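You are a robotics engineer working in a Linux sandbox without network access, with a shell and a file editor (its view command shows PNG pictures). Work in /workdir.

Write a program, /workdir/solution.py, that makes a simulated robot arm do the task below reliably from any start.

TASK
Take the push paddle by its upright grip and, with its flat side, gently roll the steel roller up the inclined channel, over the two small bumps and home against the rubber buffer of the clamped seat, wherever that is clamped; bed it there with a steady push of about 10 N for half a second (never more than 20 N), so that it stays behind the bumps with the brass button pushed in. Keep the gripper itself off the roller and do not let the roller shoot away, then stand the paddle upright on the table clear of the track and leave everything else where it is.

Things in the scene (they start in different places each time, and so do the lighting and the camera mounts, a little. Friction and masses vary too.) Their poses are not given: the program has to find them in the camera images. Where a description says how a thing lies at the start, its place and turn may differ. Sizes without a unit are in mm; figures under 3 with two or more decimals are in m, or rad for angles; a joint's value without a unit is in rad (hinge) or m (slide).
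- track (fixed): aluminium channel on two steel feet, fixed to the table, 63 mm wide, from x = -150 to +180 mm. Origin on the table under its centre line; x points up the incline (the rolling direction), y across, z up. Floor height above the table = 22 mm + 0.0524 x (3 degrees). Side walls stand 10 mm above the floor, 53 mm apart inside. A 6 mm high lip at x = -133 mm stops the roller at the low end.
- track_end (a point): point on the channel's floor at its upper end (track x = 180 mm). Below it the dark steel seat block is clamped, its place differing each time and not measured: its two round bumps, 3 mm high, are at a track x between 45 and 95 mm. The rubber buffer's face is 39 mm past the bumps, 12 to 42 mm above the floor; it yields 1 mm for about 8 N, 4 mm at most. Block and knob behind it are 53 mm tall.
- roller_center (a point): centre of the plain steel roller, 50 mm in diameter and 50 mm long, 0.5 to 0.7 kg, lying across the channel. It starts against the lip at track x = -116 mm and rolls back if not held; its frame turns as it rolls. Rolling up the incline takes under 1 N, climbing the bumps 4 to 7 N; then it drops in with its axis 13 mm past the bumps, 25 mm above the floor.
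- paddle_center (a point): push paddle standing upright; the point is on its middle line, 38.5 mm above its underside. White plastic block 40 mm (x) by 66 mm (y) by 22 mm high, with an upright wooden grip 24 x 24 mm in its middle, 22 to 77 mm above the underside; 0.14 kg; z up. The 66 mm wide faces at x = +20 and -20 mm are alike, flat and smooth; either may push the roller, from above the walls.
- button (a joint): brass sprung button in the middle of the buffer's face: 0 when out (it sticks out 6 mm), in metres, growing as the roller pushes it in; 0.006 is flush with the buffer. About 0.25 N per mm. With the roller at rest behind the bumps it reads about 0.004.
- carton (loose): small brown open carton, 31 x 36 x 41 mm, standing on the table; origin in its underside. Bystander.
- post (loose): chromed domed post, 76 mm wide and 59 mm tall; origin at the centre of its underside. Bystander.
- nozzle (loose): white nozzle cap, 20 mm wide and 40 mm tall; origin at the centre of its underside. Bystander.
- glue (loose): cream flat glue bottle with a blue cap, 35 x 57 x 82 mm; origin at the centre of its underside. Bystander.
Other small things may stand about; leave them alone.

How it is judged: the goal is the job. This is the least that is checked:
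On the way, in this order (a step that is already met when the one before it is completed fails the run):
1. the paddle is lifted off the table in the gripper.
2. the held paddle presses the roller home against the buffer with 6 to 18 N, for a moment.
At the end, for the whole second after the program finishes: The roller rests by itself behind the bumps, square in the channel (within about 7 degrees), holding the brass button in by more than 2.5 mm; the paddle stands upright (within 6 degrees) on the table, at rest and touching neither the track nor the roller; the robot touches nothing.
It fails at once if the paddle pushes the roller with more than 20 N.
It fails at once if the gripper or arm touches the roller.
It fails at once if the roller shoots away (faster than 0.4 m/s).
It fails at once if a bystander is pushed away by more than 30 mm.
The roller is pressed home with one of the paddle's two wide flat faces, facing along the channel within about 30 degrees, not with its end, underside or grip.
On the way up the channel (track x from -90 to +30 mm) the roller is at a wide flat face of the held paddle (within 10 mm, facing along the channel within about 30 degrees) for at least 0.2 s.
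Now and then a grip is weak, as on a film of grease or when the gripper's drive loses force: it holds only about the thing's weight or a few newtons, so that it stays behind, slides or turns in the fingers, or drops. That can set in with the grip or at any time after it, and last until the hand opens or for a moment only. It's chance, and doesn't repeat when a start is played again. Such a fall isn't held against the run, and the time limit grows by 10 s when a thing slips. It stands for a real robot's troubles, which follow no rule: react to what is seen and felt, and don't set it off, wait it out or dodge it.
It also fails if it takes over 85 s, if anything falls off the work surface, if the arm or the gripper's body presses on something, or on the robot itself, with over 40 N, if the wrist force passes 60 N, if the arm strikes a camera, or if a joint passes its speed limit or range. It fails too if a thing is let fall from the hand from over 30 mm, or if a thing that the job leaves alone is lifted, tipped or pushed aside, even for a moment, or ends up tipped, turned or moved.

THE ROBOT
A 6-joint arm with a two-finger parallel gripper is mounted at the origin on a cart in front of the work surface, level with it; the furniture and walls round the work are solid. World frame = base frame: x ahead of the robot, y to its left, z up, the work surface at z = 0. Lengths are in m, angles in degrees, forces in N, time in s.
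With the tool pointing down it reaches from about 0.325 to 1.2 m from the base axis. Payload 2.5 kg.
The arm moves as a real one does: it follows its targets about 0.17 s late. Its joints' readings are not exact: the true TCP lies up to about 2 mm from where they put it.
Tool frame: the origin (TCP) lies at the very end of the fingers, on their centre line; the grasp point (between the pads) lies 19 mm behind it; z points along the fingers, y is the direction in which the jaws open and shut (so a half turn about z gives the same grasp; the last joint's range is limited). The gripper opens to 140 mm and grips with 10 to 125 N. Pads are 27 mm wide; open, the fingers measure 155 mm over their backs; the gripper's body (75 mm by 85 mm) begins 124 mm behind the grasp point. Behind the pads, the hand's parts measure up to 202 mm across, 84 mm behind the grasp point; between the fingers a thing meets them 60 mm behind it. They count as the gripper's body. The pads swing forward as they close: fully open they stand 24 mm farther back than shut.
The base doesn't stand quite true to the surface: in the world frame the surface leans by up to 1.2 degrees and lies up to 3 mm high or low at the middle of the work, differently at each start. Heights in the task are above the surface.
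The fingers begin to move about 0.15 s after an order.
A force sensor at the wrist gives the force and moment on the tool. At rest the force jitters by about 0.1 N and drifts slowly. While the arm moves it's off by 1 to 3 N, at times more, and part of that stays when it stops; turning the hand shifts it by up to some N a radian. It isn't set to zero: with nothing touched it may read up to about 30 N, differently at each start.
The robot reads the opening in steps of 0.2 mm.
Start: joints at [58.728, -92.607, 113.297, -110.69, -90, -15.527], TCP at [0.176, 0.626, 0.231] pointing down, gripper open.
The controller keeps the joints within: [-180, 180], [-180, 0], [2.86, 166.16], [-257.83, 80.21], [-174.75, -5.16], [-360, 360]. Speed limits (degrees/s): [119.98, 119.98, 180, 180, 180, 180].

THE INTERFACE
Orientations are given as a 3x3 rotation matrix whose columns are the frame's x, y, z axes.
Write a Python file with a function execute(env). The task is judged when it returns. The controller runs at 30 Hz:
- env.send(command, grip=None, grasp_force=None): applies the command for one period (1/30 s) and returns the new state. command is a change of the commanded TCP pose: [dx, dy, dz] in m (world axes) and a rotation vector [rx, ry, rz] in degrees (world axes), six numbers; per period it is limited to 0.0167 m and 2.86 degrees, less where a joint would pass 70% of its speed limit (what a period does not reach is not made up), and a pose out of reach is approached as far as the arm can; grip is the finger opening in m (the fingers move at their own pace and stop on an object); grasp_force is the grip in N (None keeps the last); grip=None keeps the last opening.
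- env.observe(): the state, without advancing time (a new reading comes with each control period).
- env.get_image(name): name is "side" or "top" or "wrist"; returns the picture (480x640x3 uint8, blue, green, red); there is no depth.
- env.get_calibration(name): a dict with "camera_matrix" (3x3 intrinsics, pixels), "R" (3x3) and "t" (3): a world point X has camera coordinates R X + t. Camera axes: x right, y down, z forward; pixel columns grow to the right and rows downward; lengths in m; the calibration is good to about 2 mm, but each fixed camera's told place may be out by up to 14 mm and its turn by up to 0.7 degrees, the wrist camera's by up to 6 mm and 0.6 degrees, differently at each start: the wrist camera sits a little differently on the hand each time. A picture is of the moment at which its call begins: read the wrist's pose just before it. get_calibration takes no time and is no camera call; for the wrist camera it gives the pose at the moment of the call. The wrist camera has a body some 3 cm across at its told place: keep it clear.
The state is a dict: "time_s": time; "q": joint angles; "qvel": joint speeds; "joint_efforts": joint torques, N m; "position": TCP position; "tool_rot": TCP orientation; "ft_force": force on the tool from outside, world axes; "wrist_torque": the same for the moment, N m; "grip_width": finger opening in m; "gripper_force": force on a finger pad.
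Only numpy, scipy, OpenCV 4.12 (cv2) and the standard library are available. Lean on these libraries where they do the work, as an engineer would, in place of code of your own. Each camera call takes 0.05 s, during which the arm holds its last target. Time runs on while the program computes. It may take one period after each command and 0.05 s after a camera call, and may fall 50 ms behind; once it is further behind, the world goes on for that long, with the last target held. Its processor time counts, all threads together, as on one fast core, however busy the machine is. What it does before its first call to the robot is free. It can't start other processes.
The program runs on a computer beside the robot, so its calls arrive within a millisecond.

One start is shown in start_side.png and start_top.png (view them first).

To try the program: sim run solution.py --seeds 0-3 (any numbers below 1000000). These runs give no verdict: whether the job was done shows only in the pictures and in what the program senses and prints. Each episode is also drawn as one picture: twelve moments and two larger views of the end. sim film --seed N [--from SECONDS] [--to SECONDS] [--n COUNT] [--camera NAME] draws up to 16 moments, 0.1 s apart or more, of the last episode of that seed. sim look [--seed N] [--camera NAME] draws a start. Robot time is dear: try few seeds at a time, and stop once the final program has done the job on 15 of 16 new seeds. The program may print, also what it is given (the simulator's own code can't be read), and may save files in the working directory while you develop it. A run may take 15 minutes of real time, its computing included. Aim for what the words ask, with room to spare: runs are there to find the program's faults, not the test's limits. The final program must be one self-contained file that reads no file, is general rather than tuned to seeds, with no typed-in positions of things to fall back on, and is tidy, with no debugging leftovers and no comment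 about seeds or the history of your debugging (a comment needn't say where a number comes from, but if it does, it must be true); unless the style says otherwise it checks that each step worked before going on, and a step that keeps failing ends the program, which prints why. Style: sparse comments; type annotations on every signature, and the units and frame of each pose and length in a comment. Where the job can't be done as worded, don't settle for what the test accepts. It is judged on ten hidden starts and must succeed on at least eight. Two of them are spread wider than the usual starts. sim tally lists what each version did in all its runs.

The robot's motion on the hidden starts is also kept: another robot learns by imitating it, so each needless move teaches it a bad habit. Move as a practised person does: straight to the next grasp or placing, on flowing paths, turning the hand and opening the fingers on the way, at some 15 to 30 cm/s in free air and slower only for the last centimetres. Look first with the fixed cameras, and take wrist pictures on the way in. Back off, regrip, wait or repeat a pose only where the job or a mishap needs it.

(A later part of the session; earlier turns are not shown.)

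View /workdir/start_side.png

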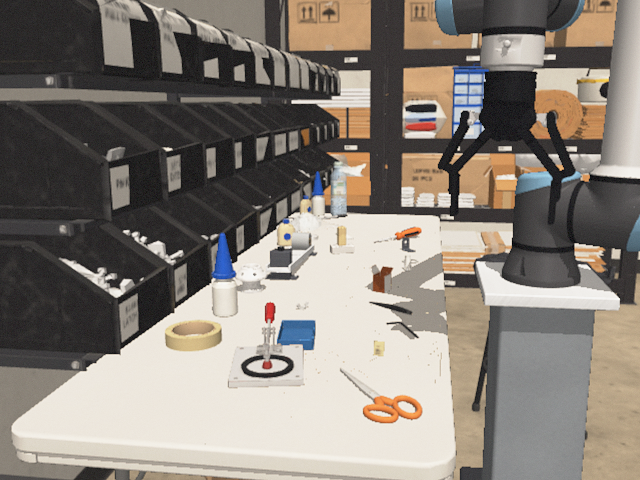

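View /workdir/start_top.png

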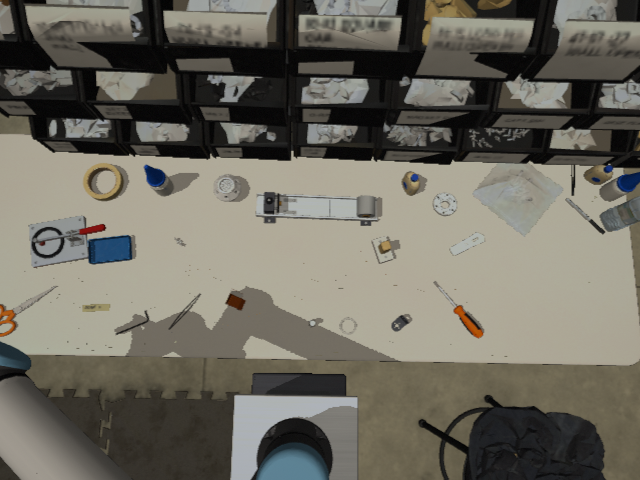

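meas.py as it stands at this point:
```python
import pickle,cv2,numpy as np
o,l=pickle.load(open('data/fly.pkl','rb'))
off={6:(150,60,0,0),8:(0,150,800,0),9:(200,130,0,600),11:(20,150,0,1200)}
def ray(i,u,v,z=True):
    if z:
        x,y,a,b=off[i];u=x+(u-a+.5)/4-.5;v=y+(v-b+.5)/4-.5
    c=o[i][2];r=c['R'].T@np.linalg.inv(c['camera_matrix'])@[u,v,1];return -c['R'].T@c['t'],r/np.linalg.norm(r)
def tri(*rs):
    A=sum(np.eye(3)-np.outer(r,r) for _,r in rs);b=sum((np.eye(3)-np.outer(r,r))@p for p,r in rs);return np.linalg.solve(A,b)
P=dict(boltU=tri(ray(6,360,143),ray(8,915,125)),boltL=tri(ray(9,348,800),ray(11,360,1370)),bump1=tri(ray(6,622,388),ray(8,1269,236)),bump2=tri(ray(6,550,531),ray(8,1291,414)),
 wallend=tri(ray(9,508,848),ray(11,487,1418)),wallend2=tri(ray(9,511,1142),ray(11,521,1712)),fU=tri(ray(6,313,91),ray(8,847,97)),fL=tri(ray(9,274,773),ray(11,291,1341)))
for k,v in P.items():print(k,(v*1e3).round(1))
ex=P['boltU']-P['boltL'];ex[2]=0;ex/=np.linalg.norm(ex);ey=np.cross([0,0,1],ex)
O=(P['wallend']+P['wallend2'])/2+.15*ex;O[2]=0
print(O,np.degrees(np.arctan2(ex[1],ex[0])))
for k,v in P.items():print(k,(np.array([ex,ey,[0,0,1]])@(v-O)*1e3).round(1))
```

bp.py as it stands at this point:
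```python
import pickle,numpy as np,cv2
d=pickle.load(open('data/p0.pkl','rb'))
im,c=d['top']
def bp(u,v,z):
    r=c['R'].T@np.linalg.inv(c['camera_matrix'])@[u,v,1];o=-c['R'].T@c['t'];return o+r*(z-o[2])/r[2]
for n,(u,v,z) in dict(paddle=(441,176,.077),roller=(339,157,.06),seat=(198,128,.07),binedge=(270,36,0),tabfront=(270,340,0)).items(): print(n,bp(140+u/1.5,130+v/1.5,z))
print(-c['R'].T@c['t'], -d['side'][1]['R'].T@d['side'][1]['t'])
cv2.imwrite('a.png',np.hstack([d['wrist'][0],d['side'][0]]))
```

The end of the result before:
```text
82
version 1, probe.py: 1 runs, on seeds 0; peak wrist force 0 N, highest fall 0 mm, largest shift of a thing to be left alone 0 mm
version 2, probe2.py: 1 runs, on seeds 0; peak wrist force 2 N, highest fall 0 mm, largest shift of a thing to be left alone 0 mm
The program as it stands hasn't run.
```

```bash
cd /workdir; cat >> meas.py <<'E'
print()
Rt=np.array([ex,ey,[0,0,1]])
def T(p): return (Rt@(p-O)*1e3).round(1)
def atz(r,z): return r[0]+r[1]*(z-r[0][2])/r[1][2]
print('footU',[T(atz(r,.0161)) for r in (ray(6,313,91),ray(6,437,155),ray(8,847,97),ray(8,1002,95),ray(6,156,442),ray(6,280,499))])
print('footL',[T(atz(r,.0074)) for r in (ray(9,274,773),ray(9,426,769),ray(11,291,1341),ray(11,446,1338))])
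print('line',[T(atz(r,.022)) for r in (ray(8,243,197,0),ray(8,247,255,0),ray(7,257,191,0),ray(7,258,249,0),ray(6,402,199,0),ray(6,377,243,0))])
print('button',T(tri(ray(6,437,397),ray(8,1026,365))))
print('knob',T(tri(ray(6,256,329),ray(4,318,156,0),ray(3,601,206,0))))
for z in(.07,.075):print('seat',[T(atz(r,z)) for r in (ray(6,258,163),ray(6,412,232),ray(6,146,415),ray(6,285,482))])
print('buf',[T(atz(r,.072)) for r in (ray(6,430,265),ray(6,460,276),ray(6,322,488),ray(6,355,500),ray(8,1006,224),ray(8,960,520))])
ims=[]
for i,z in((3,.074),(4,.074),(6,.074),(8,.074)):
    c=o[i][2];M=np.c_[-ex/4000,ey/4000,O+ex*.2-ey*.05+[0,0,z]];H=c['camera_matrix']@np.c_[c['R']@M[:,:2],c['R']@M[:,2]+c['t']]
    m=cv2.convertScaleAbs(cv2.warpPerspective(o[i][3],H,(600,400),flags=cv2.INTER_CUBIC|cv2.WARP_INVERSE_MAP),alpha=1.8)
    for x in range(0,600,40): cv2.line(m,(x,0),(x,400),(0,0,255),1);cv2.putText(m,str(200-x//4),(x,12),0,.4,(0,0,255))
    for x in range(0,400,40): cv2.line(m,(0,x),(600,x),(0,0,255),1)
    ims.append(m)
cv2.imwrite('a.png',np.vstack([np.hstack(ims[:2]),np.hstack(ims[2:])]))
E
python3 meas.py | tail -8
python3 -c "
import cv2,numpy as np
ims=[cv2.imread('data/top%d.png'%i)[120:380,130:510] for i in range(24,80)]
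cv2.imwrite('m0.png',np.vstack([np.hstack(ims[i*5:i*5+5]) for i in range(7)]))"
```

View /workdir/a.png

View /workdir/m0.png

```text
footU [array([157.3, -41.7,  16.1]), array([128.4, -42.1,  16.1]), array([157.1, -40.9,  16.1]), array([127.6, -40.9,  16.1]), array([157.2,  41.4,  16.1]), array([127.6,  40.2,  16.1])]
footL [array([-104.7,  -42. ,    7.4]), array([-134.4,  -42.4,    7.4]), array([-104.7,  -41.1,    7.4]), array([-135.3,  -41.3,    7.4])]
line [array([-19.3, -21.8,  22. ]), array([-20. ,  23.8,  22. ]), array([-19.1, -22.1,  22. ]), array([-19.6,  23.8,  22. ]), array([-21.7, -23.6,  22. ]), array([-21.7,  21.6,  22. ])]
button [101.6  -0.5  62.5]
knob [133.8  -1.3  85.1]
seat [array([148.6, -25.5,  70. ]), array([118.2, -27.5,  70. ]), array([148.5,  26. ,  70. ]), array([119.9,  25.4,  70. ])]
seat [array([147.3, -25.8,  75. ]), array([117.5, -27.7,  75. ]), array([147.3,  24.9,  75. ]), array([119.1,  24.4,  75. ])]
buf [array([112.5, -23.8,  72. ]), array([106.7, -24.6,  72. ]), array([112.9,  22.8,  72. ]), array([106.3,  21.9,  72. ]), array([ 95. , -25.1,  72. ]), array([110.3,  24.8,  72. ])]
```

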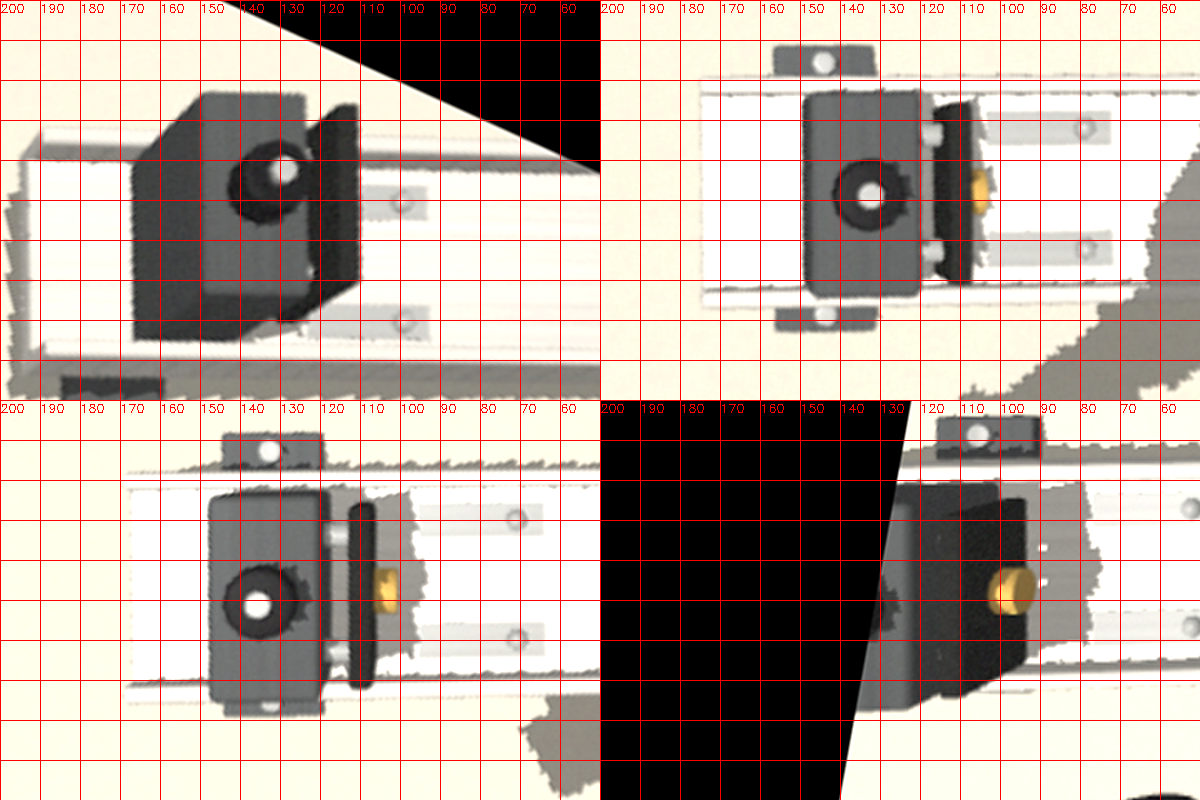

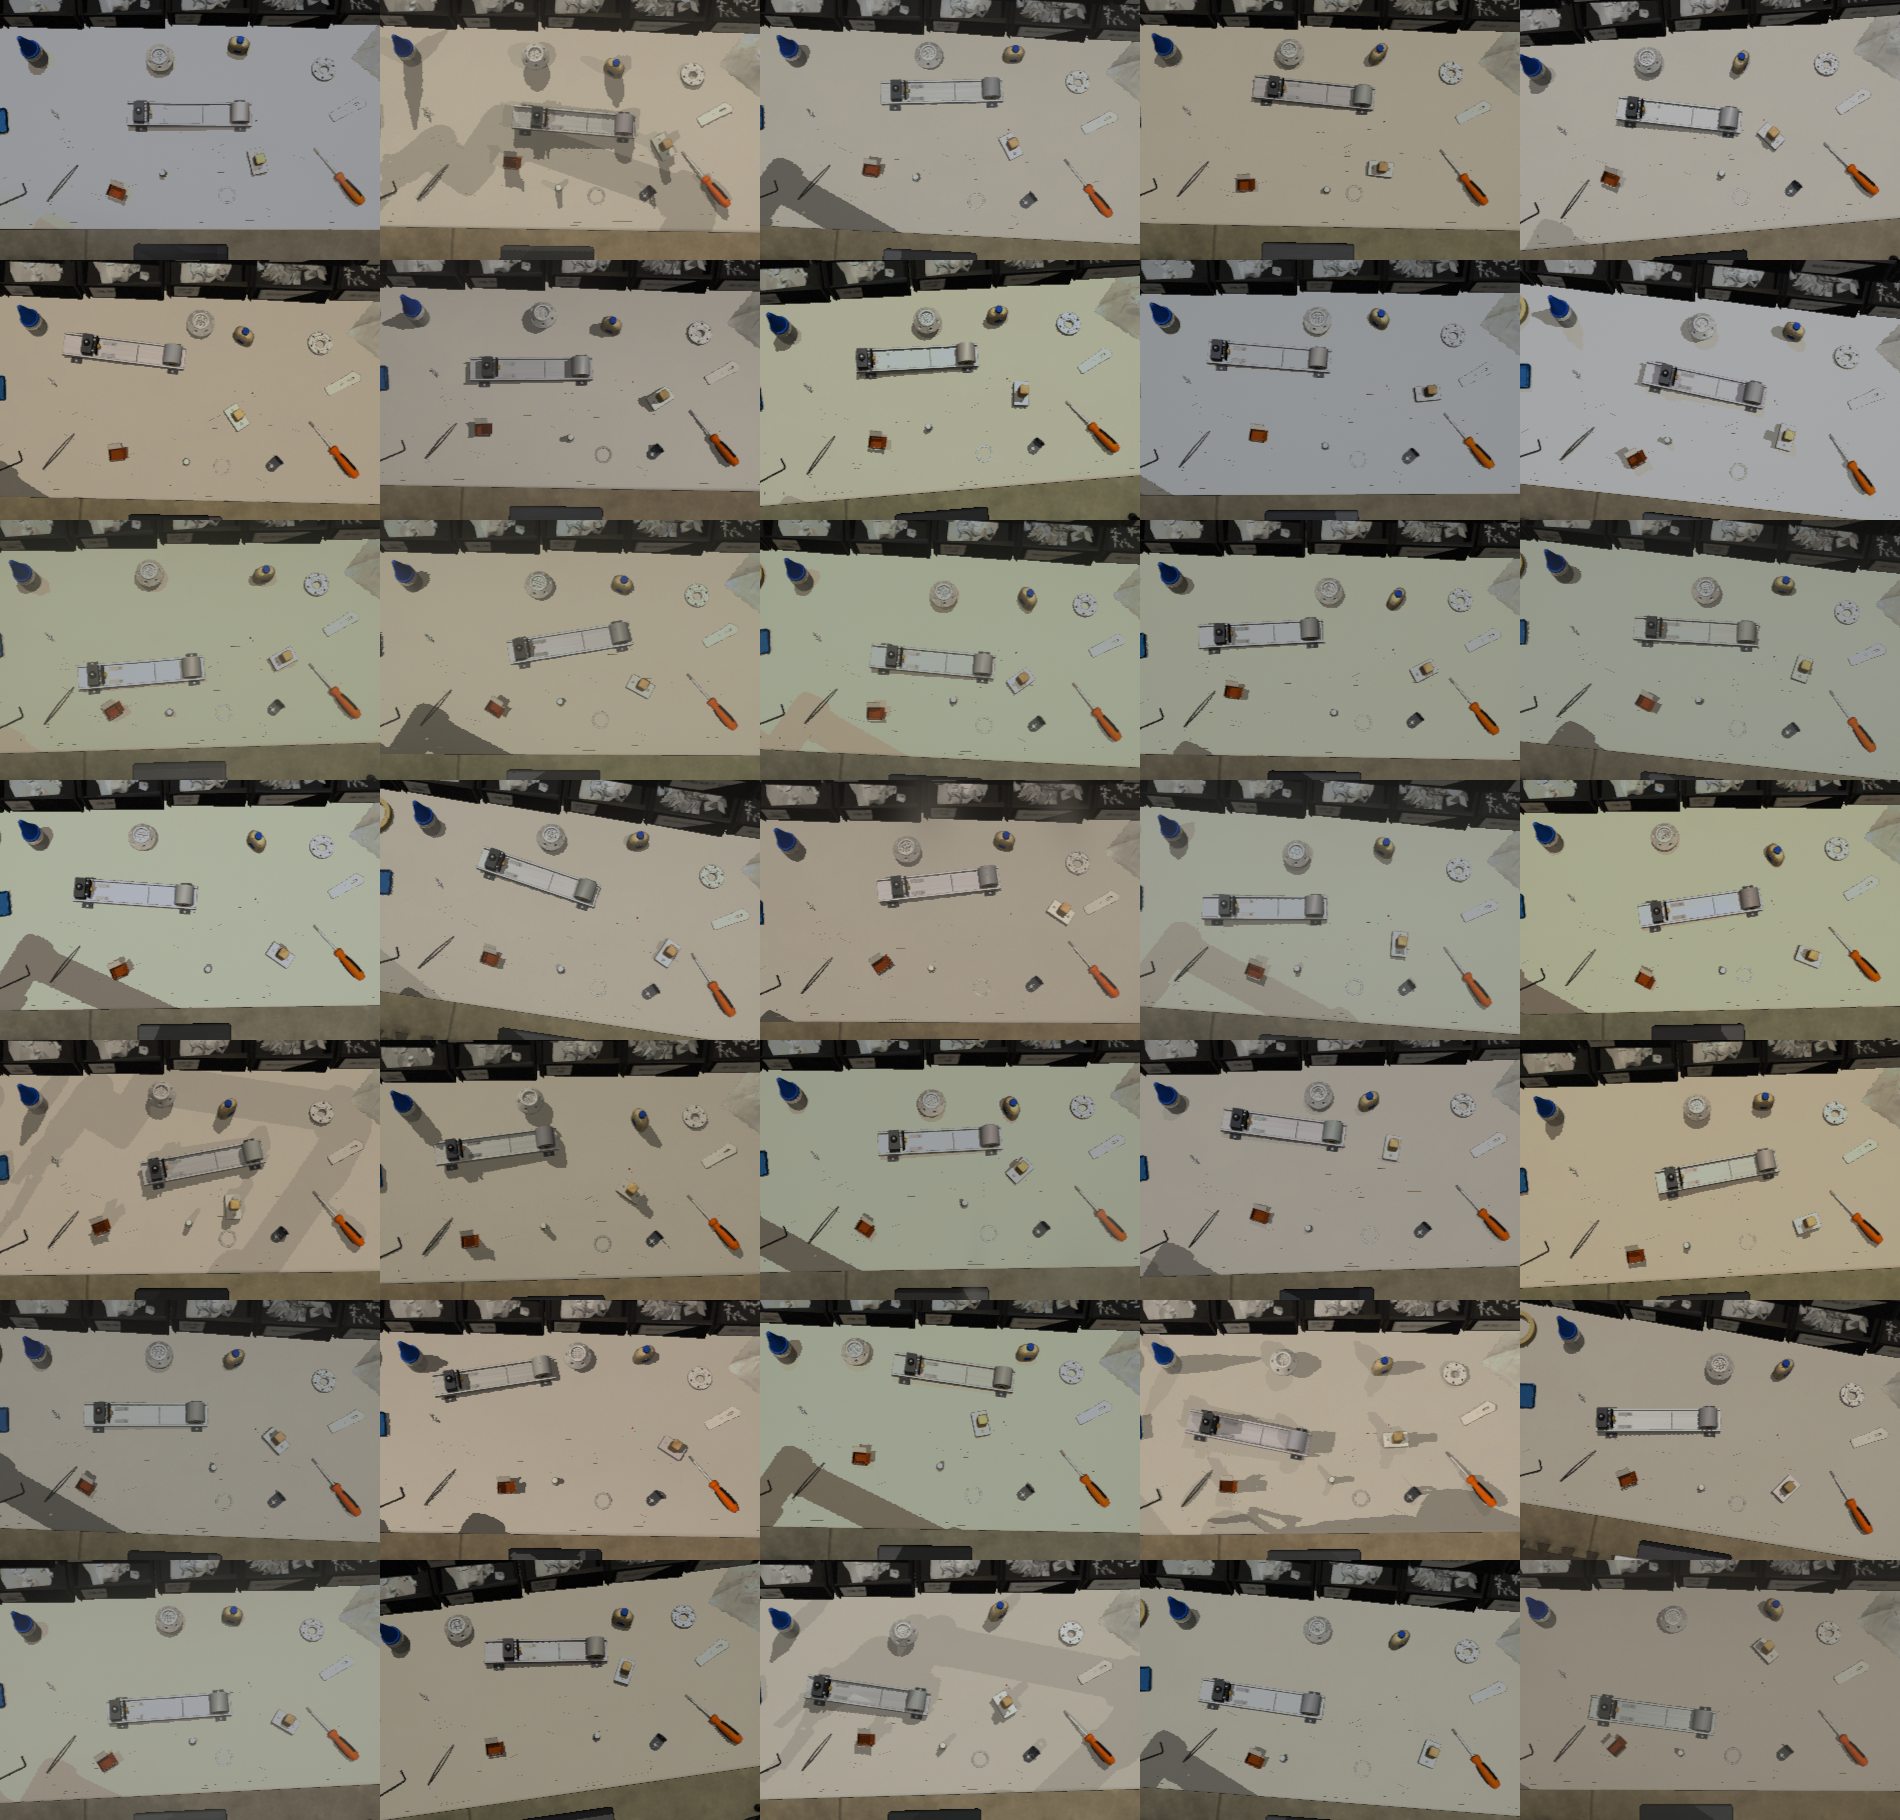

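```bash
cd /workdir; cat > part1.py <<'E'
"""Roll the steel roller up the channel into its seat with the push paddle.

Lengths are in m, angles in rad, forces in N. A pose is a 4x4 matrix from the named frame to the
world (robot base) frame unless its comment says otherwise. Frames:
  table   z = 0 on the work surface, x and y nearly the world's
  track   as in the task: on the table, x up the channel
  floor   on the channel's floor above the track's origin, x along the incline
  seat    the floor frame moved to the bumps
  paddle  at the middle of its underside, x through the wide faces
  tool    at the TCP, z along the fingers, y through the pads, the camera on the +x side
"""
from collections.abc import Callable, Sequence
from dataclasses import dataclass
from typing import Any

import cv2
import numpy as np
from scipy.interpolate import BSpline
from scipy.ndimage import gaussian_filter1d
from scipy.spatial.transform import Rotation

Array = np.ndarray
Vector = Sequence[float] | Array

cv2.setNumThreads(1)

INCLINE = 0.0524  # rad
FLOOR_HEIGHT = 0.022  # m above the table at the track's origin
WALL_TOP = 0.010  # m, floor frame z
ROLLER_RADIUS = 0.025  # m
ROLLER_START = -0.116  # m, floor frame x of its axis
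ROLLER_SEATED = 0.013  # m, seat frame x of its axis
ROLLER_HOME = 0.014  # m, seat frame x of its axis when it meets the buffer
PADDLE_FACE = 0.020  # m, paddle frame x
PADDLE_RADIUS = 0.039  # m, half the block's diagonal
GRIP_SIDE = 0.024  # m
GRIP_TOP = 0.077  # m, paddle frame z


class Failure(Exception):
    """A step that did not work; the message says why."""


def pose(xyz: Vector = (0, 0, 0), rotvec: Vector = (0, 0, 0)) -> Array:
    """4x4 transform from a translation (m) and a rotation vector (rad) in the parent frame."""
    matrix = np.eye(4)
    matrix[:3, :3] = cv2.Rodrigues(np.asarray(rotvec, float))[0]
    matrix[:3, 3] = xyz
    return matrix


def apply(transform: Array, points: Vector) -> Array:
    return np.asarray(points, float) @ transform[:3, :3].T + transform[:3, 3]


def heading(transform: Array) -> float:
    """Direction of the frame's x axis about the parent's z, rad."""
    return float(np.arctan2(transform[1, 0], transform[0, 0]))


def wrap(angle: float) -> float:
    return (angle + np.pi) % (2 * np.pi) - np.pi


# ---------------------------------------------------------------- shapes

BRIGHT, DARK, WOOD = 0, 1, 2  # how a solid stands out from what is round it


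@dataclass
class Solid:
    """Convex prism with points along its edges; m, in its body's frame."""
    look: int
    planes: Array  # inside where planes @ [x, y, z, 1] <= 0
    corners: Array
    points: Array
    tangents: Array
    cap_normals: Array  # the two faces that meet at each point
    side_normals: Array


def prism(look: int, outline: Array, low: float, high: float, frame: Array | None = None,
          spacing: float = 0.004) -> Solid:
    """Extrude a counter-clockwise outline along z of `frame` (in the body's frame); m."""
    frame = np.eye(4) if frame is None else frame
    up = np.array([0.0, 0.0, 1.0])
    base = np.c_[outline, np.zeros(len(outline))]
    sides = np.cross(np.roll(base, -1, axis=0) - base, up)
    sides /= np.linalg.norm(sides, axis=1, keepdims=True)
    edges = []
    for i, (a, b) in enumerate(zip(base, np.roll(base, -1, axis=0))):
        edges += [(a + high * up, b + high * up, up, sides[i]),
                  (a + low * up, b + low * up, -up, sides[i]),
                  (a + low * up, a + high * up, sides[i - 1], sides[i])]
    rows = []
    for a, b, cap, side in edges:
        length = np.linalg.norm(b - a)
        count = max(1, int(length / spacing))
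        rows += [(a + (b - a) * (k + 1) / (count + 1), (b - a) / length, cap, side)
                 for k in range(count)]
    points, *directions = np.array(rows).transpose(1, 0, 2)
    planes = np.vstack([np.c_[sides, -(sides * base).sum(1)], [0, 0, 1, -high], [0, 0, -1, low]])
    corners = np.vstack([base + low * up, base + high * up])
    return Solid(look, planes @ np.linalg.inv(frame), apply(frame, corners), apply(frame, points),
                 *(d @ frame[:3, :3].T for d in directions))


def box(look: int, x: Vector, y: Vector, z: Vector, frame: Array | None = None,
        spacing: float = 0.004) -> Solid:
    """Box from its extents, given in mm in `frame`."""
    outline = np.array([[x[0], y[0]], [x[1], y[0]], [x[1], y[1]], [x[0], y[1]]]) / 1000
    return prism(look, outline, z[0] / 1000, z[1] / 1000, frame, spacing)


FLOOR = pose((0, 0, FLOOR_HEIGHT), (0, -INCLINE, 0))  # floor frame in the track frame
CIRCLE = np.array([[np.cos(a), np.sin(a)] for a in np.arange(32) * np.pi / 16])
BODIES = {
    "track": [box(BRIGHT, (-150, 180), (26.5, 31.5), (-5, 10), FLOOR, 0.009),
              box(BRIGHT, (-150, 180), (-31.5, -26.5), (-5, 10), FLOOR, 0.009),
              box(DARK, (-21, -19), (-23, 23), (0, 0.1), FLOOR),
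              box(DARK, (-135, -105), (-41.5, 41.5), (0, 6)),
              box(DARK, (128, 158), (-41.5, 41.5), (0, 6))],
    "seat": [box(DARK, (39, 45), (-23, 23), (12, 42)),
             box(DARK, (51, 80), (-26, 26), (0, 42))],
    "roller": [prism(DARK, CIRCLE * ROLLER_RADIUS, -0.025, 0.025, pose(rotvec=(np.pi / 2, 0, 0)))],
    "paddle": [box(BRIGHT, (-20, 20), (-33, 33), (0, 22), spacing=0.003),
               box(WOOD, (-11.6, 11.6), (-11.6, 11.6), (22, 76.6), spacing=0.003)],
    "left": [box(DARK, (-13.5, 13.5), (0, 7.5), (-45, 0), spacing=0.002)],
    "right": [box(DARK, (-13.5, 13.5), (-7.5, 0), (-45, 0), spacing=0.002)],
}
FIXTURE = ("track", "seat", "roller")
FINGERS = ("left", "right")


def finger_setback(opening: float) -> float:
    """How far the finger tips stand behind the TCP at an opening; m."""
    link, offset = 0.1, 0.0048
    return float(link - np.sqrt(link ** 2 - (opening / 2 - offset) ** 2))


# ---------------------------------------------------------------- pictures

class View:
    """A picture with the told camera pose and the hand's state at that moment."""

    def __init__(self, name: str, image: Array, calibration: dict[str, Array],
                 state: dict[str, Any]) -> None:
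        self.name = name
        self.image = image
        self.intrinsics = np.asarray(calibration["camera_matrix"])
        self.told = pose(calibration["t"])  # world frame in the camera frame
        self.told[:3, :3] = calibration["R"]
        self.tool = tool_pose(state)
        self.opening = state["grip_width"]
        blue, _, red = cv2.split(cv2.log(cv2.GaussianBlur(image, (0, 0), 0.7).astype(np.float32) + 12))
        self.light = blue
        self.warmth = red - blue  # nearly the same in light and in shadow
        self.hand = self.hand_mask() if name == "wrist" else np.zeros(blue.shape, bool)

    def hand_mask(self) -> Array:
        """The black fingers reach in from the picture's lower edge."""
        green = cv2.blur(self.image[..., 1], (3, 3))
        black, table = np.percentile(green[::8, ::8], (5, 70))
        _, labels = cv2.connectedComponents((green < black + 0.17 * (table - black)).astype(np.uint8))
        mask = np.isin(labels, np.setdiff1d(labels[-1], 0)).astype(np.uint8)
        return cv2.dilate(mask, np.ones((7, 7), np.uint8)) > 0

    def contrast(self, pixels: Array, normals: Array, looks: Array) -> Array:
        """Edge strength at pixels (points x places x 2), across each point's outward normal."""
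        result = np.zeros(pixels.shape[:2], np.float32)
        for look, channel, sign in ((BRIGHT, self.light, 1), (DARK, self.light, -1),
                                    (WOOD, self.warmth, 1)):
            rows = looks == look
            if rows.any():
                inner, outer = (
                    cv2.remap(channel, (pixels[rows] + side * normals[rows, None]).astype(np.float32),
                              None, cv2.INTER_LINEAR, borderMode=cv2.BORDER_REPLICATE)
                    for side in (-0.8, 0.8))
                result[rows] = sign * (inner - outer) / (0.07, 0.2, 0.15)[look]
        return result


def tool_pose(state: dict[str, Any]) -> Array:
    tool = pose(state["position"])
    tool[:3, :3] = state["tool_rot"]
    return tool


def project(projection: Array, points: Vector) -> Array:
    seen = apply(projection, points)
    return seen[..., :2] / seen[..., 2:]


def on_plane(projection: Array, pixels: Vector, height: float) -> Array:
    """Where pixels meet the plane z = height of the projection's frame; x and y in m."""
    homography = np.c_[projection[:, :2], projection[:, 2] * height + projection[:, 3]]
    points = np.insert(np.asarray(pixels, float), 2, 1, axis=-1) @ np.linalg.inv(homography).T
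    return points[..., :2] / points[..., 2:]


@dataclass
class Edges:
    """The model's edge points that a view should show."""
    points: dict[str, Array]  # m, in each body's frame
    pixels: Array
    normals: Array  # outward, in the picture
    looks: Array

    def fit(self, view: View, shifts: Array) -> Array:
        """Share of the edges that the picture shows, for each shift (pixels) of them all."""
        if len(self.looks) < 10:
            return np.zeros(len(shifts))
        strength = view.contrast(self.pixels[:, None] + shifts, self.normals, self.looks)
        return np.clip(strength, 0, 1).mean(axis=0)


def visible_edges(view: View, projection: Array, poses: dict[str, Array]) -> Edges:
    """Outlines of the posed bodies, and the top edges of bright ones, less what is hidden."""
    eye = -np.linalg.solve(projection[:, :3], projection[:, 3])
    solids = [(name, solid) for name in poses for solid in BODIES[name]]
    parts = []
    for index, (name, solid) in enumerate(solids):
        sight = apply(np.linalg.inv(poses[name]), eye) - solid.points
        cap_seen = (solid.cap_normals * sight).sum(1) > 0
        side_seen = (solid.side_normals * sight).sum(1) > 0
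        if solid.look == BRIGHT:
            keep = cap_seen & (np.abs(solid.cap_normals[:, 2]) > 0.9)
            outward = solid.side_normals[keep]
        else:
            keep = cap_seen != side_seen
            outward = solid.cap_normals[keep] + solid.side_normals[keep]
        points = solid.points[keep]
        parts.append((points, np.full(len(points), index),
                      *(apply(poses[name], points + 1e-4 * step)
                        for step in (0, solid.tangents[keep], outward))))
    local, owner, world, along, across = (np.concatenate(column) for column in zip(*parts))
    pixels = project(projection, world)
    normals = (project(projection, along) - pixels)[:, ::-1] * (1, -1)
    normals *= np.sign((normals * (project(projection, across) - pixels)).sum(1))[:, None]
    normals /= np.linalg.norm(normals, axis=1, keepdims=True) + 1e-12

    size = np.array(view.light.shape[::-1])
    shown = ((pixels > 4) & (pixels < size - 5)).all(axis=1)
    column, row = np.clip(pixels, 0, size - 1).astype(int).T
    shown &= ~view.hand[row, column] | np.array([name in FINGERS for name, _ in solids])[owner]
    for index, (name, solid) in enumerate(solids):
        planes = solid.planes @ np.linalg.inv(poses[name])
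        start = planes[:, :3] @ world.T + planes[:, 3:] - 0.0005
        slope = planes[:, :3] @ (eye - world).T
        crossing = -start / np.where(slope == 0, 1e-12, slope)
        enter = np.where(slope < 0, crossing, 0).max(axis=0)
        leave = np.where(slope >= 0, crossing, 1).min(axis=0)
        shown &= (enter >= leave) | (owner == index)
    names = np.array([name for name, _ in solids])[owner]
    looks = np.array([solid.look for _, solid in solids])[owner]
    return Edges({name: local[shown & (names == name)] for name in poses},
                 pixels[shown], normals[shown], looks[shown])


def shift_grid(radius: float, step: float) -> Array:
    count = int(radius / step)
    return np.mgrid[-count:count + 1, -count:count + 1].reshape(2, -1).T * float(step)


def nearest_edges(view: View, edges: Edges, reach: int) -> tuple[Array, Array]:
    """Offset (pixels, along the normal) and weight of the picture's edge at each model point."""
    steps = np.arange(-reach - 1, reach + 1.5, 0.5)
    strength = view.contrast(edges.pixels[:, None] + steps[:, None] * edges.normals[:, None],
                             edges.normals, edges.looks)
    before, here, after = strength[:, :-2], strength[:, 1:-1], strength[:, 2:]
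    merit = np.clip(here, 0, 1.5) * ((here > before) & (here >= after))
    best = (merit * np.exp(-(steps[1:-1] / reach) ** 2)).argmax(axis=1)
    rows = np.arange(len(best))
    before, here, after = before[rows, best], here[rows, best], after[rows, best]
    fine = 0.25 * (after - before) / np.maximum(2 * here - before - after, 1e-6)
    return steps[1:-1][best] + np.clip(fine, -0.5, 0.5), np.clip(merit[rows, best] - 0.2, 0, 1)


# ---------------------------------------------------------------- scene estimate

WRIST, TOP = slice(0, 6), slice(6, 12)  # camera mount errors: m and rad, camera frame
TABLE = slice(12, 15)  # height (m) at the middle of the work and lean about world x, y (rad)
TRACK = slice(15, 18)  # x, y (m) and turn (rad), table frame
BUMPS = 18  # m, floor frame x
ROLLER = slice(19, 21)  # m, floor frame x and y
PADDLE = slice(21, 27)  # m and rad, from where it was first found
PRIOR_SPREAD = np.r_[[0.003] * 3, [0.005] * 3, [0.007] * 3, [0.006] * 3, 0.002, 0.012, 0.012,
                     0.05, 0.05, 0.1, 0.02, 0.0005, 0.001, np.ones(6)]
STANDING_SPREAD = np.array([0.02, 0.02, 1e-4, 1e-3, 1e-3, 0.2])
EDGE_NOISE = 2.0  # pixels; generous, as neighbouring points err together


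class Scene:
    """Iterated Kalman filter that fits the bodies and the camera mounts to edges in pictures."""

    def __init__(self) -> None:
        self.state = np.zeros(len(PRIOR_SPREAD))
        self.covariance = np.diag(PRIOR_SPREAD ** 2)
        self.middle = np.zeros(2)  # m, world frame: the table leans about this point
        self.paddle_found = np.eye(4)  # paddle frame in the table frame

    def table(self, state: Array | None = None) -> Array:
        height, *lean = (self.state if state is None else state)[TABLE]
        table = pose(rotvec=(*lean, 0))
        table[2, 3] = height - table[2, :2] @ self.middle
        return table

    def poses(self, names: Sequence[str], view: View | None = None,
              state: Array | None = None) -> dict[str, Array]:
        state = self.state if state is None else state
        table = self.table(state)
        x, y, turn = state[TRACK]
        track = table @ pose((x, y, 0), (0, 0, turn))
        floor = track @ FLOOR
        poses = {"track": track, "floor": floor, "seat": floor @ pose((state[BUMPS], 0, 0)),
                 "roller": floor @ pose((*state[ROLLER], ROLLER_RADIUS)),
                 "paddle": table @ self.paddle_found @ pose(state[PADDLE][:3], state[PADDLE][3:])}
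        if view is not None:
            for name, side in zip(FINGERS, (0.5, -0.5)):
                poses[name] = view.tool @ pose((0, side * view.opening, -finger_setback(view.opening)))
        return {name: poses[name] for name in names}

    def __getitem__(self, name: str) -> Array:
        return self.poses([name])[name]

    def projection(self, view: View, state: Array | None = None) -> Array:
        """3x4 matrix from the world frame to pixels."""
        error = (self.state if state is None else state)[WRIST if view.name == "wrist" else TOP]
        return view.intrinsics @ (pose(error[:3], error[3:]) @ view.told)[:3]

    def edges(self, view: View, names: Sequence[str], state: Array | None = None) -> Edges:
        return visible_edges(view, self.projection(view, state), self.poses(names, view, state))

    def pixels(self, view: View, edges: Edges, state: Array) -> Array:
        poses = self.poses(list(edges.points), view, state)
        world = np.concatenate([apply(poses[name], points) for name, points in edges.points.items()])
        return project(self.projection(view, state), world)

    def forget(self, part: slice, value: Vector, spread: Vector) -> None:
        self.state[part] = value
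        self.covariance[part, :] = self.covariance[:, part] = 0
        self.covariance[part, part] = np.diag(np.square(spread))

    def update(self, view: View, names: Sequence[str], search: int = 0, least: float = 0.3) -> bool:
        """Fit the bodies to the view, first sliding them by up to `search` pixels.

        The fit is kept only if the share `least` of their edges is then seen.
        """
        state = self.state.copy()
        edges = self.edges(view, names)
        if len(edges.looks) < 30:
            return False
        shifts = shift_grid(search, 2)
        shift = shifts[edges.fit(view, shifts).argmax()]
        prior = np.linalg.inv(self.covariance)
        for reach in (6, 4, 3, 2):
            expected = edges.pixels
            jacobian = np.column_stack([
                ((self.pixels(view, edges, state + 1e-6 * unit) - expected) * edges.normals).sum(1) / 1e-6
                for unit in np.eye(len(state))])
            edges.pixels = expected + shift
            offsets, weights = nearest_edges(view, edges, reach)
            misfit = offsets
            offsets = offsets + edges.normals @ shift
            for _ in range(5):
                weighted = jacobian.T * weights / (1 + (3 * misfit / reach) ** 2) / EDGE_NOISE ** 2
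                information = prior + weighted @ jacobian
                step = np.linalg.solve(information, weighted @ offsets + prior @ (self.state - state))
                misfit = offsets - jacobian @ step
            state += step
            shift = np.zeros(2)
            edges = self.edges(view, names, state)
            if len(edges.looks) < 30:
                return False
        self.last = float(edges.fit(view, np.zeros((1, 2)))[0])
        if self.last < least:
            return False
        self.state, self.covariance = state, np.linalg.inv(information)
        return True


# ---------------------------------------------------------------- finding things

CELL = 0.0025  # m per cell of a plan
PLAN_CORNER = np.array([0.2, -0.7])  # m, table frame: a plan covers the arm's reach ahead
PLAN_SIZE = (280, 560)  # cells along x and y


def plan_view(picture: Array, projection: Array, height: float) -> Array:
    """The picture laid on the plane z = height (m) of the table frame, indexed [y, x]."""
    cells = np.array([[CELL, 0, PLAN_CORNER[0]], [0, CELL, PLAN_CORNER[1]], [0, 0, height], [0, 0, 1]])
    return cv2.warpPerspective(picture, projection @ cells, PLAN_SIZE,
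                               flags=cv2.INTER_LINEAR | cv2.WARP_INVERSE_MAP)


def peaks(score: Array, count: int, apart: int) -> Array:
    """Columns and rows of the highest local maxima."""
    rows, columns = np.nonzero((score == cv2.dilate(score, np.ones((apart, apart)))) & (score > 0))
    return np.c_[columns, rows][np.argsort(-score[rows, columns])[:count]]


def bench_mask(view: View, projection: Array) -> Array:
    """Plan of the bright bench top, with whatever stands on it."""
    plan = plan_view(view.image[..., 1], projection, 0)
    bright = (plan > 0.62 * np.percentile(plan, 70)).astype(np.uint8)
    contours, _ = cv2.findContours(cv2.morphologyEx(bright, cv2.MORPH_OPEN, np.ones((9, 9))),
                                   cv2.RETR_EXTERNAL, cv2.CHAIN_APPROX_SIMPLE)
    outline = cv2.convexHull(max(contours, key=cv2.contourArea))
    return cv2.fillConvexPoly(np.zeros_like(plan), outline, 1)


def find_track(scene: Scene, view: View) -> None:
    """Try every direction from each dark block that could be the seat."""
    projection = scene.projection(view)
    plan = plan_view(np.log(view.image.max(axis=2).astype(np.float32) + 12), projection, 0.06)
    darkness = cv2.blur(plan, (35, 35)) - cv2.blur(plan, (15, 15))
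    darkness *= cv2.erode(bench_mask(view, projection), np.ones((21, 21)))
    block = 0.060  # m, seat frame x of the middle of block and buffer
    turns = np.radians(np.arange(0, 360, 1.5))
    spin = np.stack([np.cos(turns), np.sin(turns)], axis=1)
    stations = np.linspace(-0.2, -0.04, 20)[:, None, None]  # m from the block, down the channel
    plan = plan_view(view.light, projection, 0.03)
    slopes = [cv2.Sobel(plan, cv2.CV_32F, *order) / 4 for order in ((1, 0), (0, 1))]
    guesses = []
    for cell in peaks(darkness, 6, 21):
        place = PLAN_CORNER + CELL * cell
        across = spin[:, ::-1] * (-1, 1)
        walls = np.zeros((2, len(turns)))
        for side, sign in enumerate((1, -1)):
            for offset in np.arange(0.024, 0.038, 0.002):
                cells = (place + stations * spin + sign * offset * across - PLAN_CORNER) / CELL
                slope = sum(cv2.remap(s, cells.astype(np.float32), None, cv2.INTER_LINEAR) * across[:, i]
                            for i, s in enumerate(slopes))
                walls[side] += np.abs(np.clip(slope, -0.15, 0.15).mean(axis=0))
        guesses.append((walls.min(axis=0).max(), place, turns[walls.min(axis=0).argmax()]))
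    _, place, turn = max(guesses, key=lambda guess: guess[0])

    scene.middle = place
    scene.state[ROLLER] = ROLLER_START, 0
    shifts = shift_grid(2, 1)
    trials = []
    for bumps in np.arange(0.04, 0.101, 0.004):
        for direction in turn + np.radians((-1.5, 0, 1.5)):
            origin = place - (bumps + block) * np.array([np.cos(direction), np.sin(direction)])
            scene.state[TRACK], scene.state[BUMPS] = (*origin, direction), bumps
            trials.append((scene.edges(view, FIXTURE).fit(view, shifts).max(), scene.state.copy()))
    scene.state = max(trials, key=lambda trial: trial[0])[1]
    if not scene.update(view, FIXTURE, search=2):
        raise Failure("the track is not to be seen in the top picture")


def wood_blobs(view: View, projection: Array, height: float) -> list[Array]:
    """Middles (pixels) of patches with the grip's colour and about its size."""
    table = view.light > np.percentile(view.light[::8, ::8], 60)
    warmth = view.warmth - np.median(view.warmth[table][::16])
    mask = (warmth > 0.25) & (warmth < 1.0) & ~view.hand
    mask = cv2.morphologyEx(mask.astype(np.uint8), cv2.MORPH_OPEN, np.ones((4, 4)))
    _, _, stats, middles = cv2.connectedComponentsWithStats(mask)
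    blobs = []
    for area, middle in zip(stats[1:, cv2.CC_STAT_AREA], middles[1:] - 0.5):
        place, beside = on_plane(projection, [middle, middle + (1, 0)], height)
        size = area * np.sum((beside - place) ** 2) / GRIP_SIDE ** 2
        cell = (place - PLAN_CORNER) / CELL
        if 0.4 < size < 4.5 and (cell > 0).all() and (cell < PLAN_SIZE).all():
            blobs.append(middle)
    return blobs


def find_paddle(scene: Scene, view: View, rests: Sequence[Array]) -> bool:
    """Try every turn at each wooden patch; `rests` are ways to rest, in the table frame."""
    projection = scene.projection(view) @ scene.table()
    shifts = shift_grid(2, 1) if view.name == "top" else shift_grid(6, 2)
    trials = []
    for rest in rests:
        grip = apply(rest, (0, 0, 0.052))
        span = np.pi if rest[2, 2] > 0.9 else 2 * np.pi
        for blob in wood_blobs(view, projection, grip[2]):
            place = on_plane(projection, blob, grip[2])
            for turn in np.arange(0, span, np.pi / 18):
                paddle = pose((*place, 0), (0, 0, turn)) @ pose((*-grip[:2], 0)) @ rest
                fit = visible_edges(view, projection, {"paddle": paddle}).fit(view, shifts).max()
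                trials.append((fit, paddle))
    if not trials:
        return False
    scene.paddle_found = max(trials, key=lambda trial: trial[0])[1]
    up = np.abs(scene.paddle_found[2, :3]) > 0.9
    scene.forget(PADDLE, np.zeros(6), np.r_[np.where(up, 1e-4, 0.05), np.where(up, 0.2, 1e-3)])
    return scene.update(view, ["paddle"], search=int(shifts.max()))
E
cat > dbg.py <<'E'
import cv2,numpy as np
def draw(S,sc,v,names,f=1):
    im=cv2.resize(v.image,None,fx=f,fy=f,interpolation=cv2.INTER_CUBIC)
    e=sc.edges(v,names)
    for p,l in zip(e.pixels,e.looks): cv2.circle(im,tuple(int(x) for x in np.round(((p+.5)*f-.5)*8)),4,[(0,200,0),(0,0,255),(255,0,0)][l],-1,cv2.LINE_8,3)
    return im
def grid(ims,n):
    ims=ims+[ims[0]*0]*(-len(ims)%n)
    return np.vstack([np.hstack(ims[i:i+n]) for i in range(0,len(ims),n)])
E
cat > t_top.py <<'E'
import part1 as S,pickle,cv2,numpy as np,time,dbg
d=pickle.load(open('data/p0.pkl','rb'));ims=[]
for i in range(80):
    t=time.process_time();v=S.View('top',cv2.imread('data/top%d.png'%i),d['top'][1],d['s']);sc=S.Scene()
    try: S.find_track(sc,v)
    except S.Failure as e: print(e)
    a=sc.last;t1=time.process_time();ok=S.find_paddle(sc,v,[np.eye(4)])
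    print(i,round(a,2),ok,round(sc.last,2),sc.state[15:19].round(3),sc['paddle'][:2,3].round(3),round(t1-t,2),round(time.process_time()-t1,2))
    ims.append(dbg.draw(S,sc,v,S.FIXTURE+('paddle',),1)[140:330,170:480])
cv2.imwrite('m0.png',dbg.grid(ims[:42],6));cv2.imwrite('m1.png',dbg.grid(ims[42:],6))
E
OMP_NUM_THREADS=1 python3 t_top.py
```

```text
0 0.75 True 0.84 [ 0.583 -0.039  1.369  0.072] [ 0.523 -0.327] 0.32 0.11
1 0.7 True 0.79 [0.589 0.09  1.764 0.072] [ 0.485 -0.164] 0.26 0.11
2 0.69 True 0.91 [0.582 0.11  1.433 0.055] [ 0.555 -0.311] 0.26 0.13
3 0.31 True 0.92 [ 0.833 -0.266  4.461  0.054] [ 0.496 -0.27 ] 0.24 0.12
4 0.74 True 0.85 [0.529 0.145 1.47  0.087] [ 0.434 -0.265] 0.25 0.11
5 0.71 True 0.79 [0.535 0.148 1.517 0.042] [ 0.527 -0.207] 0.24 0.09
6 0.71 True 0.7 [0.653 0.158 1.528 0.061] [ 0.596 -0.154] 0.25 0.14
7 0.74 True 0.95 [0.605 0.086 1.473 0.086] [ 0.536 -0.188] 0.23 0.11
8 0.31 True 0.89 [ 0.836 -0.229  4.546  0.052] [ 0.537 -0.257] 0.24 0.09
9 0.33 True 0.73 [0.839 0.098 1.737 0.079] [ 0.432 -0.274] 0.24 0.09
the track is not to be seen in the top picture
10 0.29 True 0.75 [ 0.824 -0.229  4.451  0.052] [ 0.425 -0.278] 0.23 0.14
11 0.65 True 0.88 [0.521 0.136 1.362 0.091] [ 0.404 -0.219] 0.23 0.12
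12 0.73 True 0.83 [0.606 0.103 1.412 0.084] [ 0.612 -0.282] 0.24 0.14
13 0.73 True 0.76 [0.663 0.131 1.493 0.09 ] [ 0.595 -0.34 ] 0.24 0.18
14 0.73 True 0.96 [0.589 0.015 1.712 0.068] [ 0.447 -0.296] 0.25 0.14
15 0.7 True 0.66 [0.611 0.028 1.329 0.068] [ 0.504 -0.179] 0.25 0.15
16 0.68 True 0.89 [0.611 0.065 1.511 0.043] [ 0.442 -0.22 ] 0.25 0.11
17 0.68 True 0.83 [0.545 0.036 1.531 0.083] [ 0.491 -0.291] 0.25 0.16
18 0.31 True 0.88 [ 0.802 -0.286  4.39   0.05 ] [ 0.396 -0.284] 0.24 0.16
the track is not to be seen in the top picture
19 0.3 True 0.93 [ 0.815 -0.252  4.372  0.052] [ 0.531 -0.203] 0.25 0.16
20 0.35 True 0.94 [ 0.833 -0.294  1.793  0.095] [ 0.533 -0.219] 0.24 0.12
21 0.68 True 0.83 [0.603 0.166 1.379 0.089] [ 0.375 -0.256] 0.24 0.16
22 0.68 True 0.87 [0.596 0.062 1.616 0.044] [ 0.558 -0.235] 0.24 0.11
23 0.75 True 0.89 [0.611 0.038 1.384 0.077] [ 0.541 -0.295] 0.24 0.13
24 0.31 True 0.74 [ 0.834 -0.277  4.452  0.055] [ 0.444 -0.211] 0.25 0.15
25 0.7 True 0.79 [ 0.548 -0.059  1.493  0.047] [ 0.481 -0.281] 0.25 0.13
26 0.36 True 0.92 [0.856 0.467 3.725 0.068] [ 0.485 -0.196] 0.27 0.11
27 0.69 True 0.77 [ 0.628 -0.005  1.474  0.056] [ 0.425 -0.167] 0.26 0.12
28 0.7 True 0.89 [0.566 0.033 1.465 0.07 ] [ 0.51  -0.197] 0.25 0.14
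29 0.69 True 0.96 [0.632 0.128 1.454 0.043] [ 0.455 -0.157] 0.36 0.13
30 0.67 True 0.83 [0.585 0.054 1.586 0.062] [ 0.505 -0.274] 0.25 0.14
31 0.31 True 0.88 [ 0.84  -0.231  4.524  0.05 ] [ 0.518 -0.224] 0.25 0.09
32 0.73 True 0.7 [0.616 0.113 1.5   0.082] [ 0.518 -0.294] 0.26 0.16
33 0.73 True 0.72 [ 0.539 -0.033  1.367  0.053] [ 0.403 -0.233] 0.3 0.19
34 0.72 True 0.95 [0.466 0.078 1.655 0.07 ] [ 0.502 -0.282] 0.25 0.13
the track is not to be seen in the top picture
35 0.28 True 0.76 [ 0.692 -0.169  3.115  0.1  ] [ 0.43  -0.219] 0.25 0.16
36 0.7 True 0.86 [ 0.496 -0.003  1.48   0.055] [ 0.447 -0.22 ] 0.26 0.11
37 0.72 True 0.74 [0.572 0.135 1.632 0.051] [ 0.471 -0.283] 0.26 0.13
38 0.71 True 0.66 [ 0.576 -0.014  1.52   0.068] [ 0.477 -0.279] 0.27 0.13
39 0.75 True 0.91 [0.57  0.098 1.511 0.088] [ 0.407 -0.27 ] 0.26 0.09
40 0.71 True 0.89 [0.611 0.035 1.248 0.074] [ 0.412 -0.29 ] 0.26 0.13
the track is not to be seen in the top picture
41 0.28 True 0.94 [0.754 0.483 4.11  0.08 ] [ 0.522 -0.328] 0.36 0.18
42 0.68 True 0.77 [0.535 0.124 1.571 0.049] [ 0.437 -0.217] 0.3 0.11
43 0.33 True 0.91 [ 0.833 -0.26   4.461  0.053] [ 0.403 -0.293] 0.31 0.11
44 0.75 True 0.87 [ 0.55  -0.082  1.764  0.078] [ 0.43  -0.146] 0.33 0.09
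45 0.71 True 0.75 [0.596 0.147 1.715 0.063] [ 0.471 -0.192] 0.33 0.12
46 0.3 True 0.96 [ 0.838 -0.274  4.469  0.052] [ 0.526 -0.22 ] 0.3 0.12
47 0.73 True 0.84 [0.639 0.075 1.445 0.071] [ 0.586 -0.2  ] 0.32 0.12
48 0.73 True 0.98 [ 0.528 -0.065  1.761  0.071] [ 0.387 -0.286] 0.31 0.09
49 0.75 True 0.89 [0.569 0.068 1.578 0.068] [ 0.498 -0.263] 0.26 0.18
50 0.66 True 0.81 [0.677 0.155 1.74  0.063] [ 0.479 -0.306] 0.28 0.12
51 0.7 True 0.79 [ 0.681 -0.06   1.432  0.064] [ 0.544 -0.119] 0.32 0.09
the track is not to be seen in the top picture
52 0.3 True 0.95 [ 0.82  -0.251  4.398  0.052] [ 0.501 -0.208] 0.32 0.13
53 0.31 True 0.92 [ 0.779 -0.321  4.288  0.052] [ 0.372 -0.231] 0.31 0.11
54 0.34 True 0.86 [0.505 0.595 1.625 0.059] [ 0.442 -0.285] 0.25 0.09
55 0.71 True 0.98 [0.634 0.016 1.6   0.047] [ 0.578 -0.18 ] 0.28 0.07
56 0.7 True 0.98 [0.512 0.17  1.428 0.072] [ 0.489 -0.179] 0.33 0.11
57 0.3 True 0.83 [0.813 0.147 1.692 0.081] [ 0.359 -0.293] 0.31 0.15
the track is not to be seen in the top picture
58 0.28 True 0.87 [0.888 0.384 2.827 0.088] [ 0.636 -0.186] 0.35 0.19
59 0.32 True 0.84 [ 0.829 -0.21   4.574  0.051] [ 0.642 -0.243] 0.35 0.11
60 0.69 True 0.88 [ 0.56  -0.126  1.751  0.065] [ 0.398 -0.247] 0.36 0.17
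61 0.7 True 0.91 [0.567 0.151 1.671 0.054] [ 0.462 -0.283] 0.32 0.11
62 0.7 True 0.73 [ 0.659 -0.039  1.441  0.085] [ 0.534 -0.218] 0.27 0.12
63 0.71 True 0.87 [ 0.529 -0.008  1.562  0.063] [ 0.54  -0.226] 0.3 0.17
64 0.7 True 0.74 [0.574 0.087 1.403 0.05 ] [ 0.491 -0.335] 0.31 0.11
65 0.71 True 0.85 [0.56  0.014 1.466 0.051] [ 0.481 -0.188] 0.33 0.11
66 0.3 True 0.8 [0.814 0.185 4.484 0.062] [ 0.419 -0.28 ] 0.37 0.11
67 0.71 True 0.93 [ 0.449 -0.05   1.476  0.047] [ 0.563 -0.3  ] 0.26 0.09
68 0.73 True 0.89 [0.587 0.012 1.639 0.089] [ 0.423 -0.282] 0.29 0.12
the track is not to be seen in the top picture
69 0.26 True 0.9 [ 0.806 -0.244  4.451  0.052] [ 0.518 -0.26 ] 0.3 0.16
the track is not to be seen in the top picture
70 0.24 True 0.87 [0.453 0.121 2.251 0.068] [ 0.473 -0.257] 0.32 0.14
the track is not to be seen in the top picture
71 0.24 True 0.87 [ 0.826 -0.264  4.451  0.052] [ 0.4   -0.189] 0.3 0.19
the track is not to be seen in the top picture
72 0.25 True 0.75 [ 0.811 -0.242  4.451  0.052] [ 0.419 -0.24 ] 0.3 0.15
73 0.72 True 0.8 [ 0.562 -0.046  1.835  0.083] [ 0.432 -0.242] 0.3 0.12
74 0.63 True 0.77 [0.672 0.141 1.592 0.093] [ 0.576 -0.27 ] 0.27 0.16
75 0.74 True 0.97 [0.607 0.049 1.724 0.083] [ 0.515 -0.307] 0.3 0.07
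76 0.71 True 0.94 [0.609 0.202 1.655 0.056] [ 0.484 -0.339] 0.25 0.14
77 0.7 True 0.89 [0.641 0.167 1.502 0.061] [ 0.475 -0.191] 0.3 0.12
78 0.74 True 0.62 [0.606 0.029 1.693 0.072] [ 0.554 -0.182] 0.3 0.17
the track is not to be seen in the top picture
79 0.27 True 0.92 [0.523 0.582 4.634 0.04 ] [ 0.423 -0.235] 0.29 0.15
```

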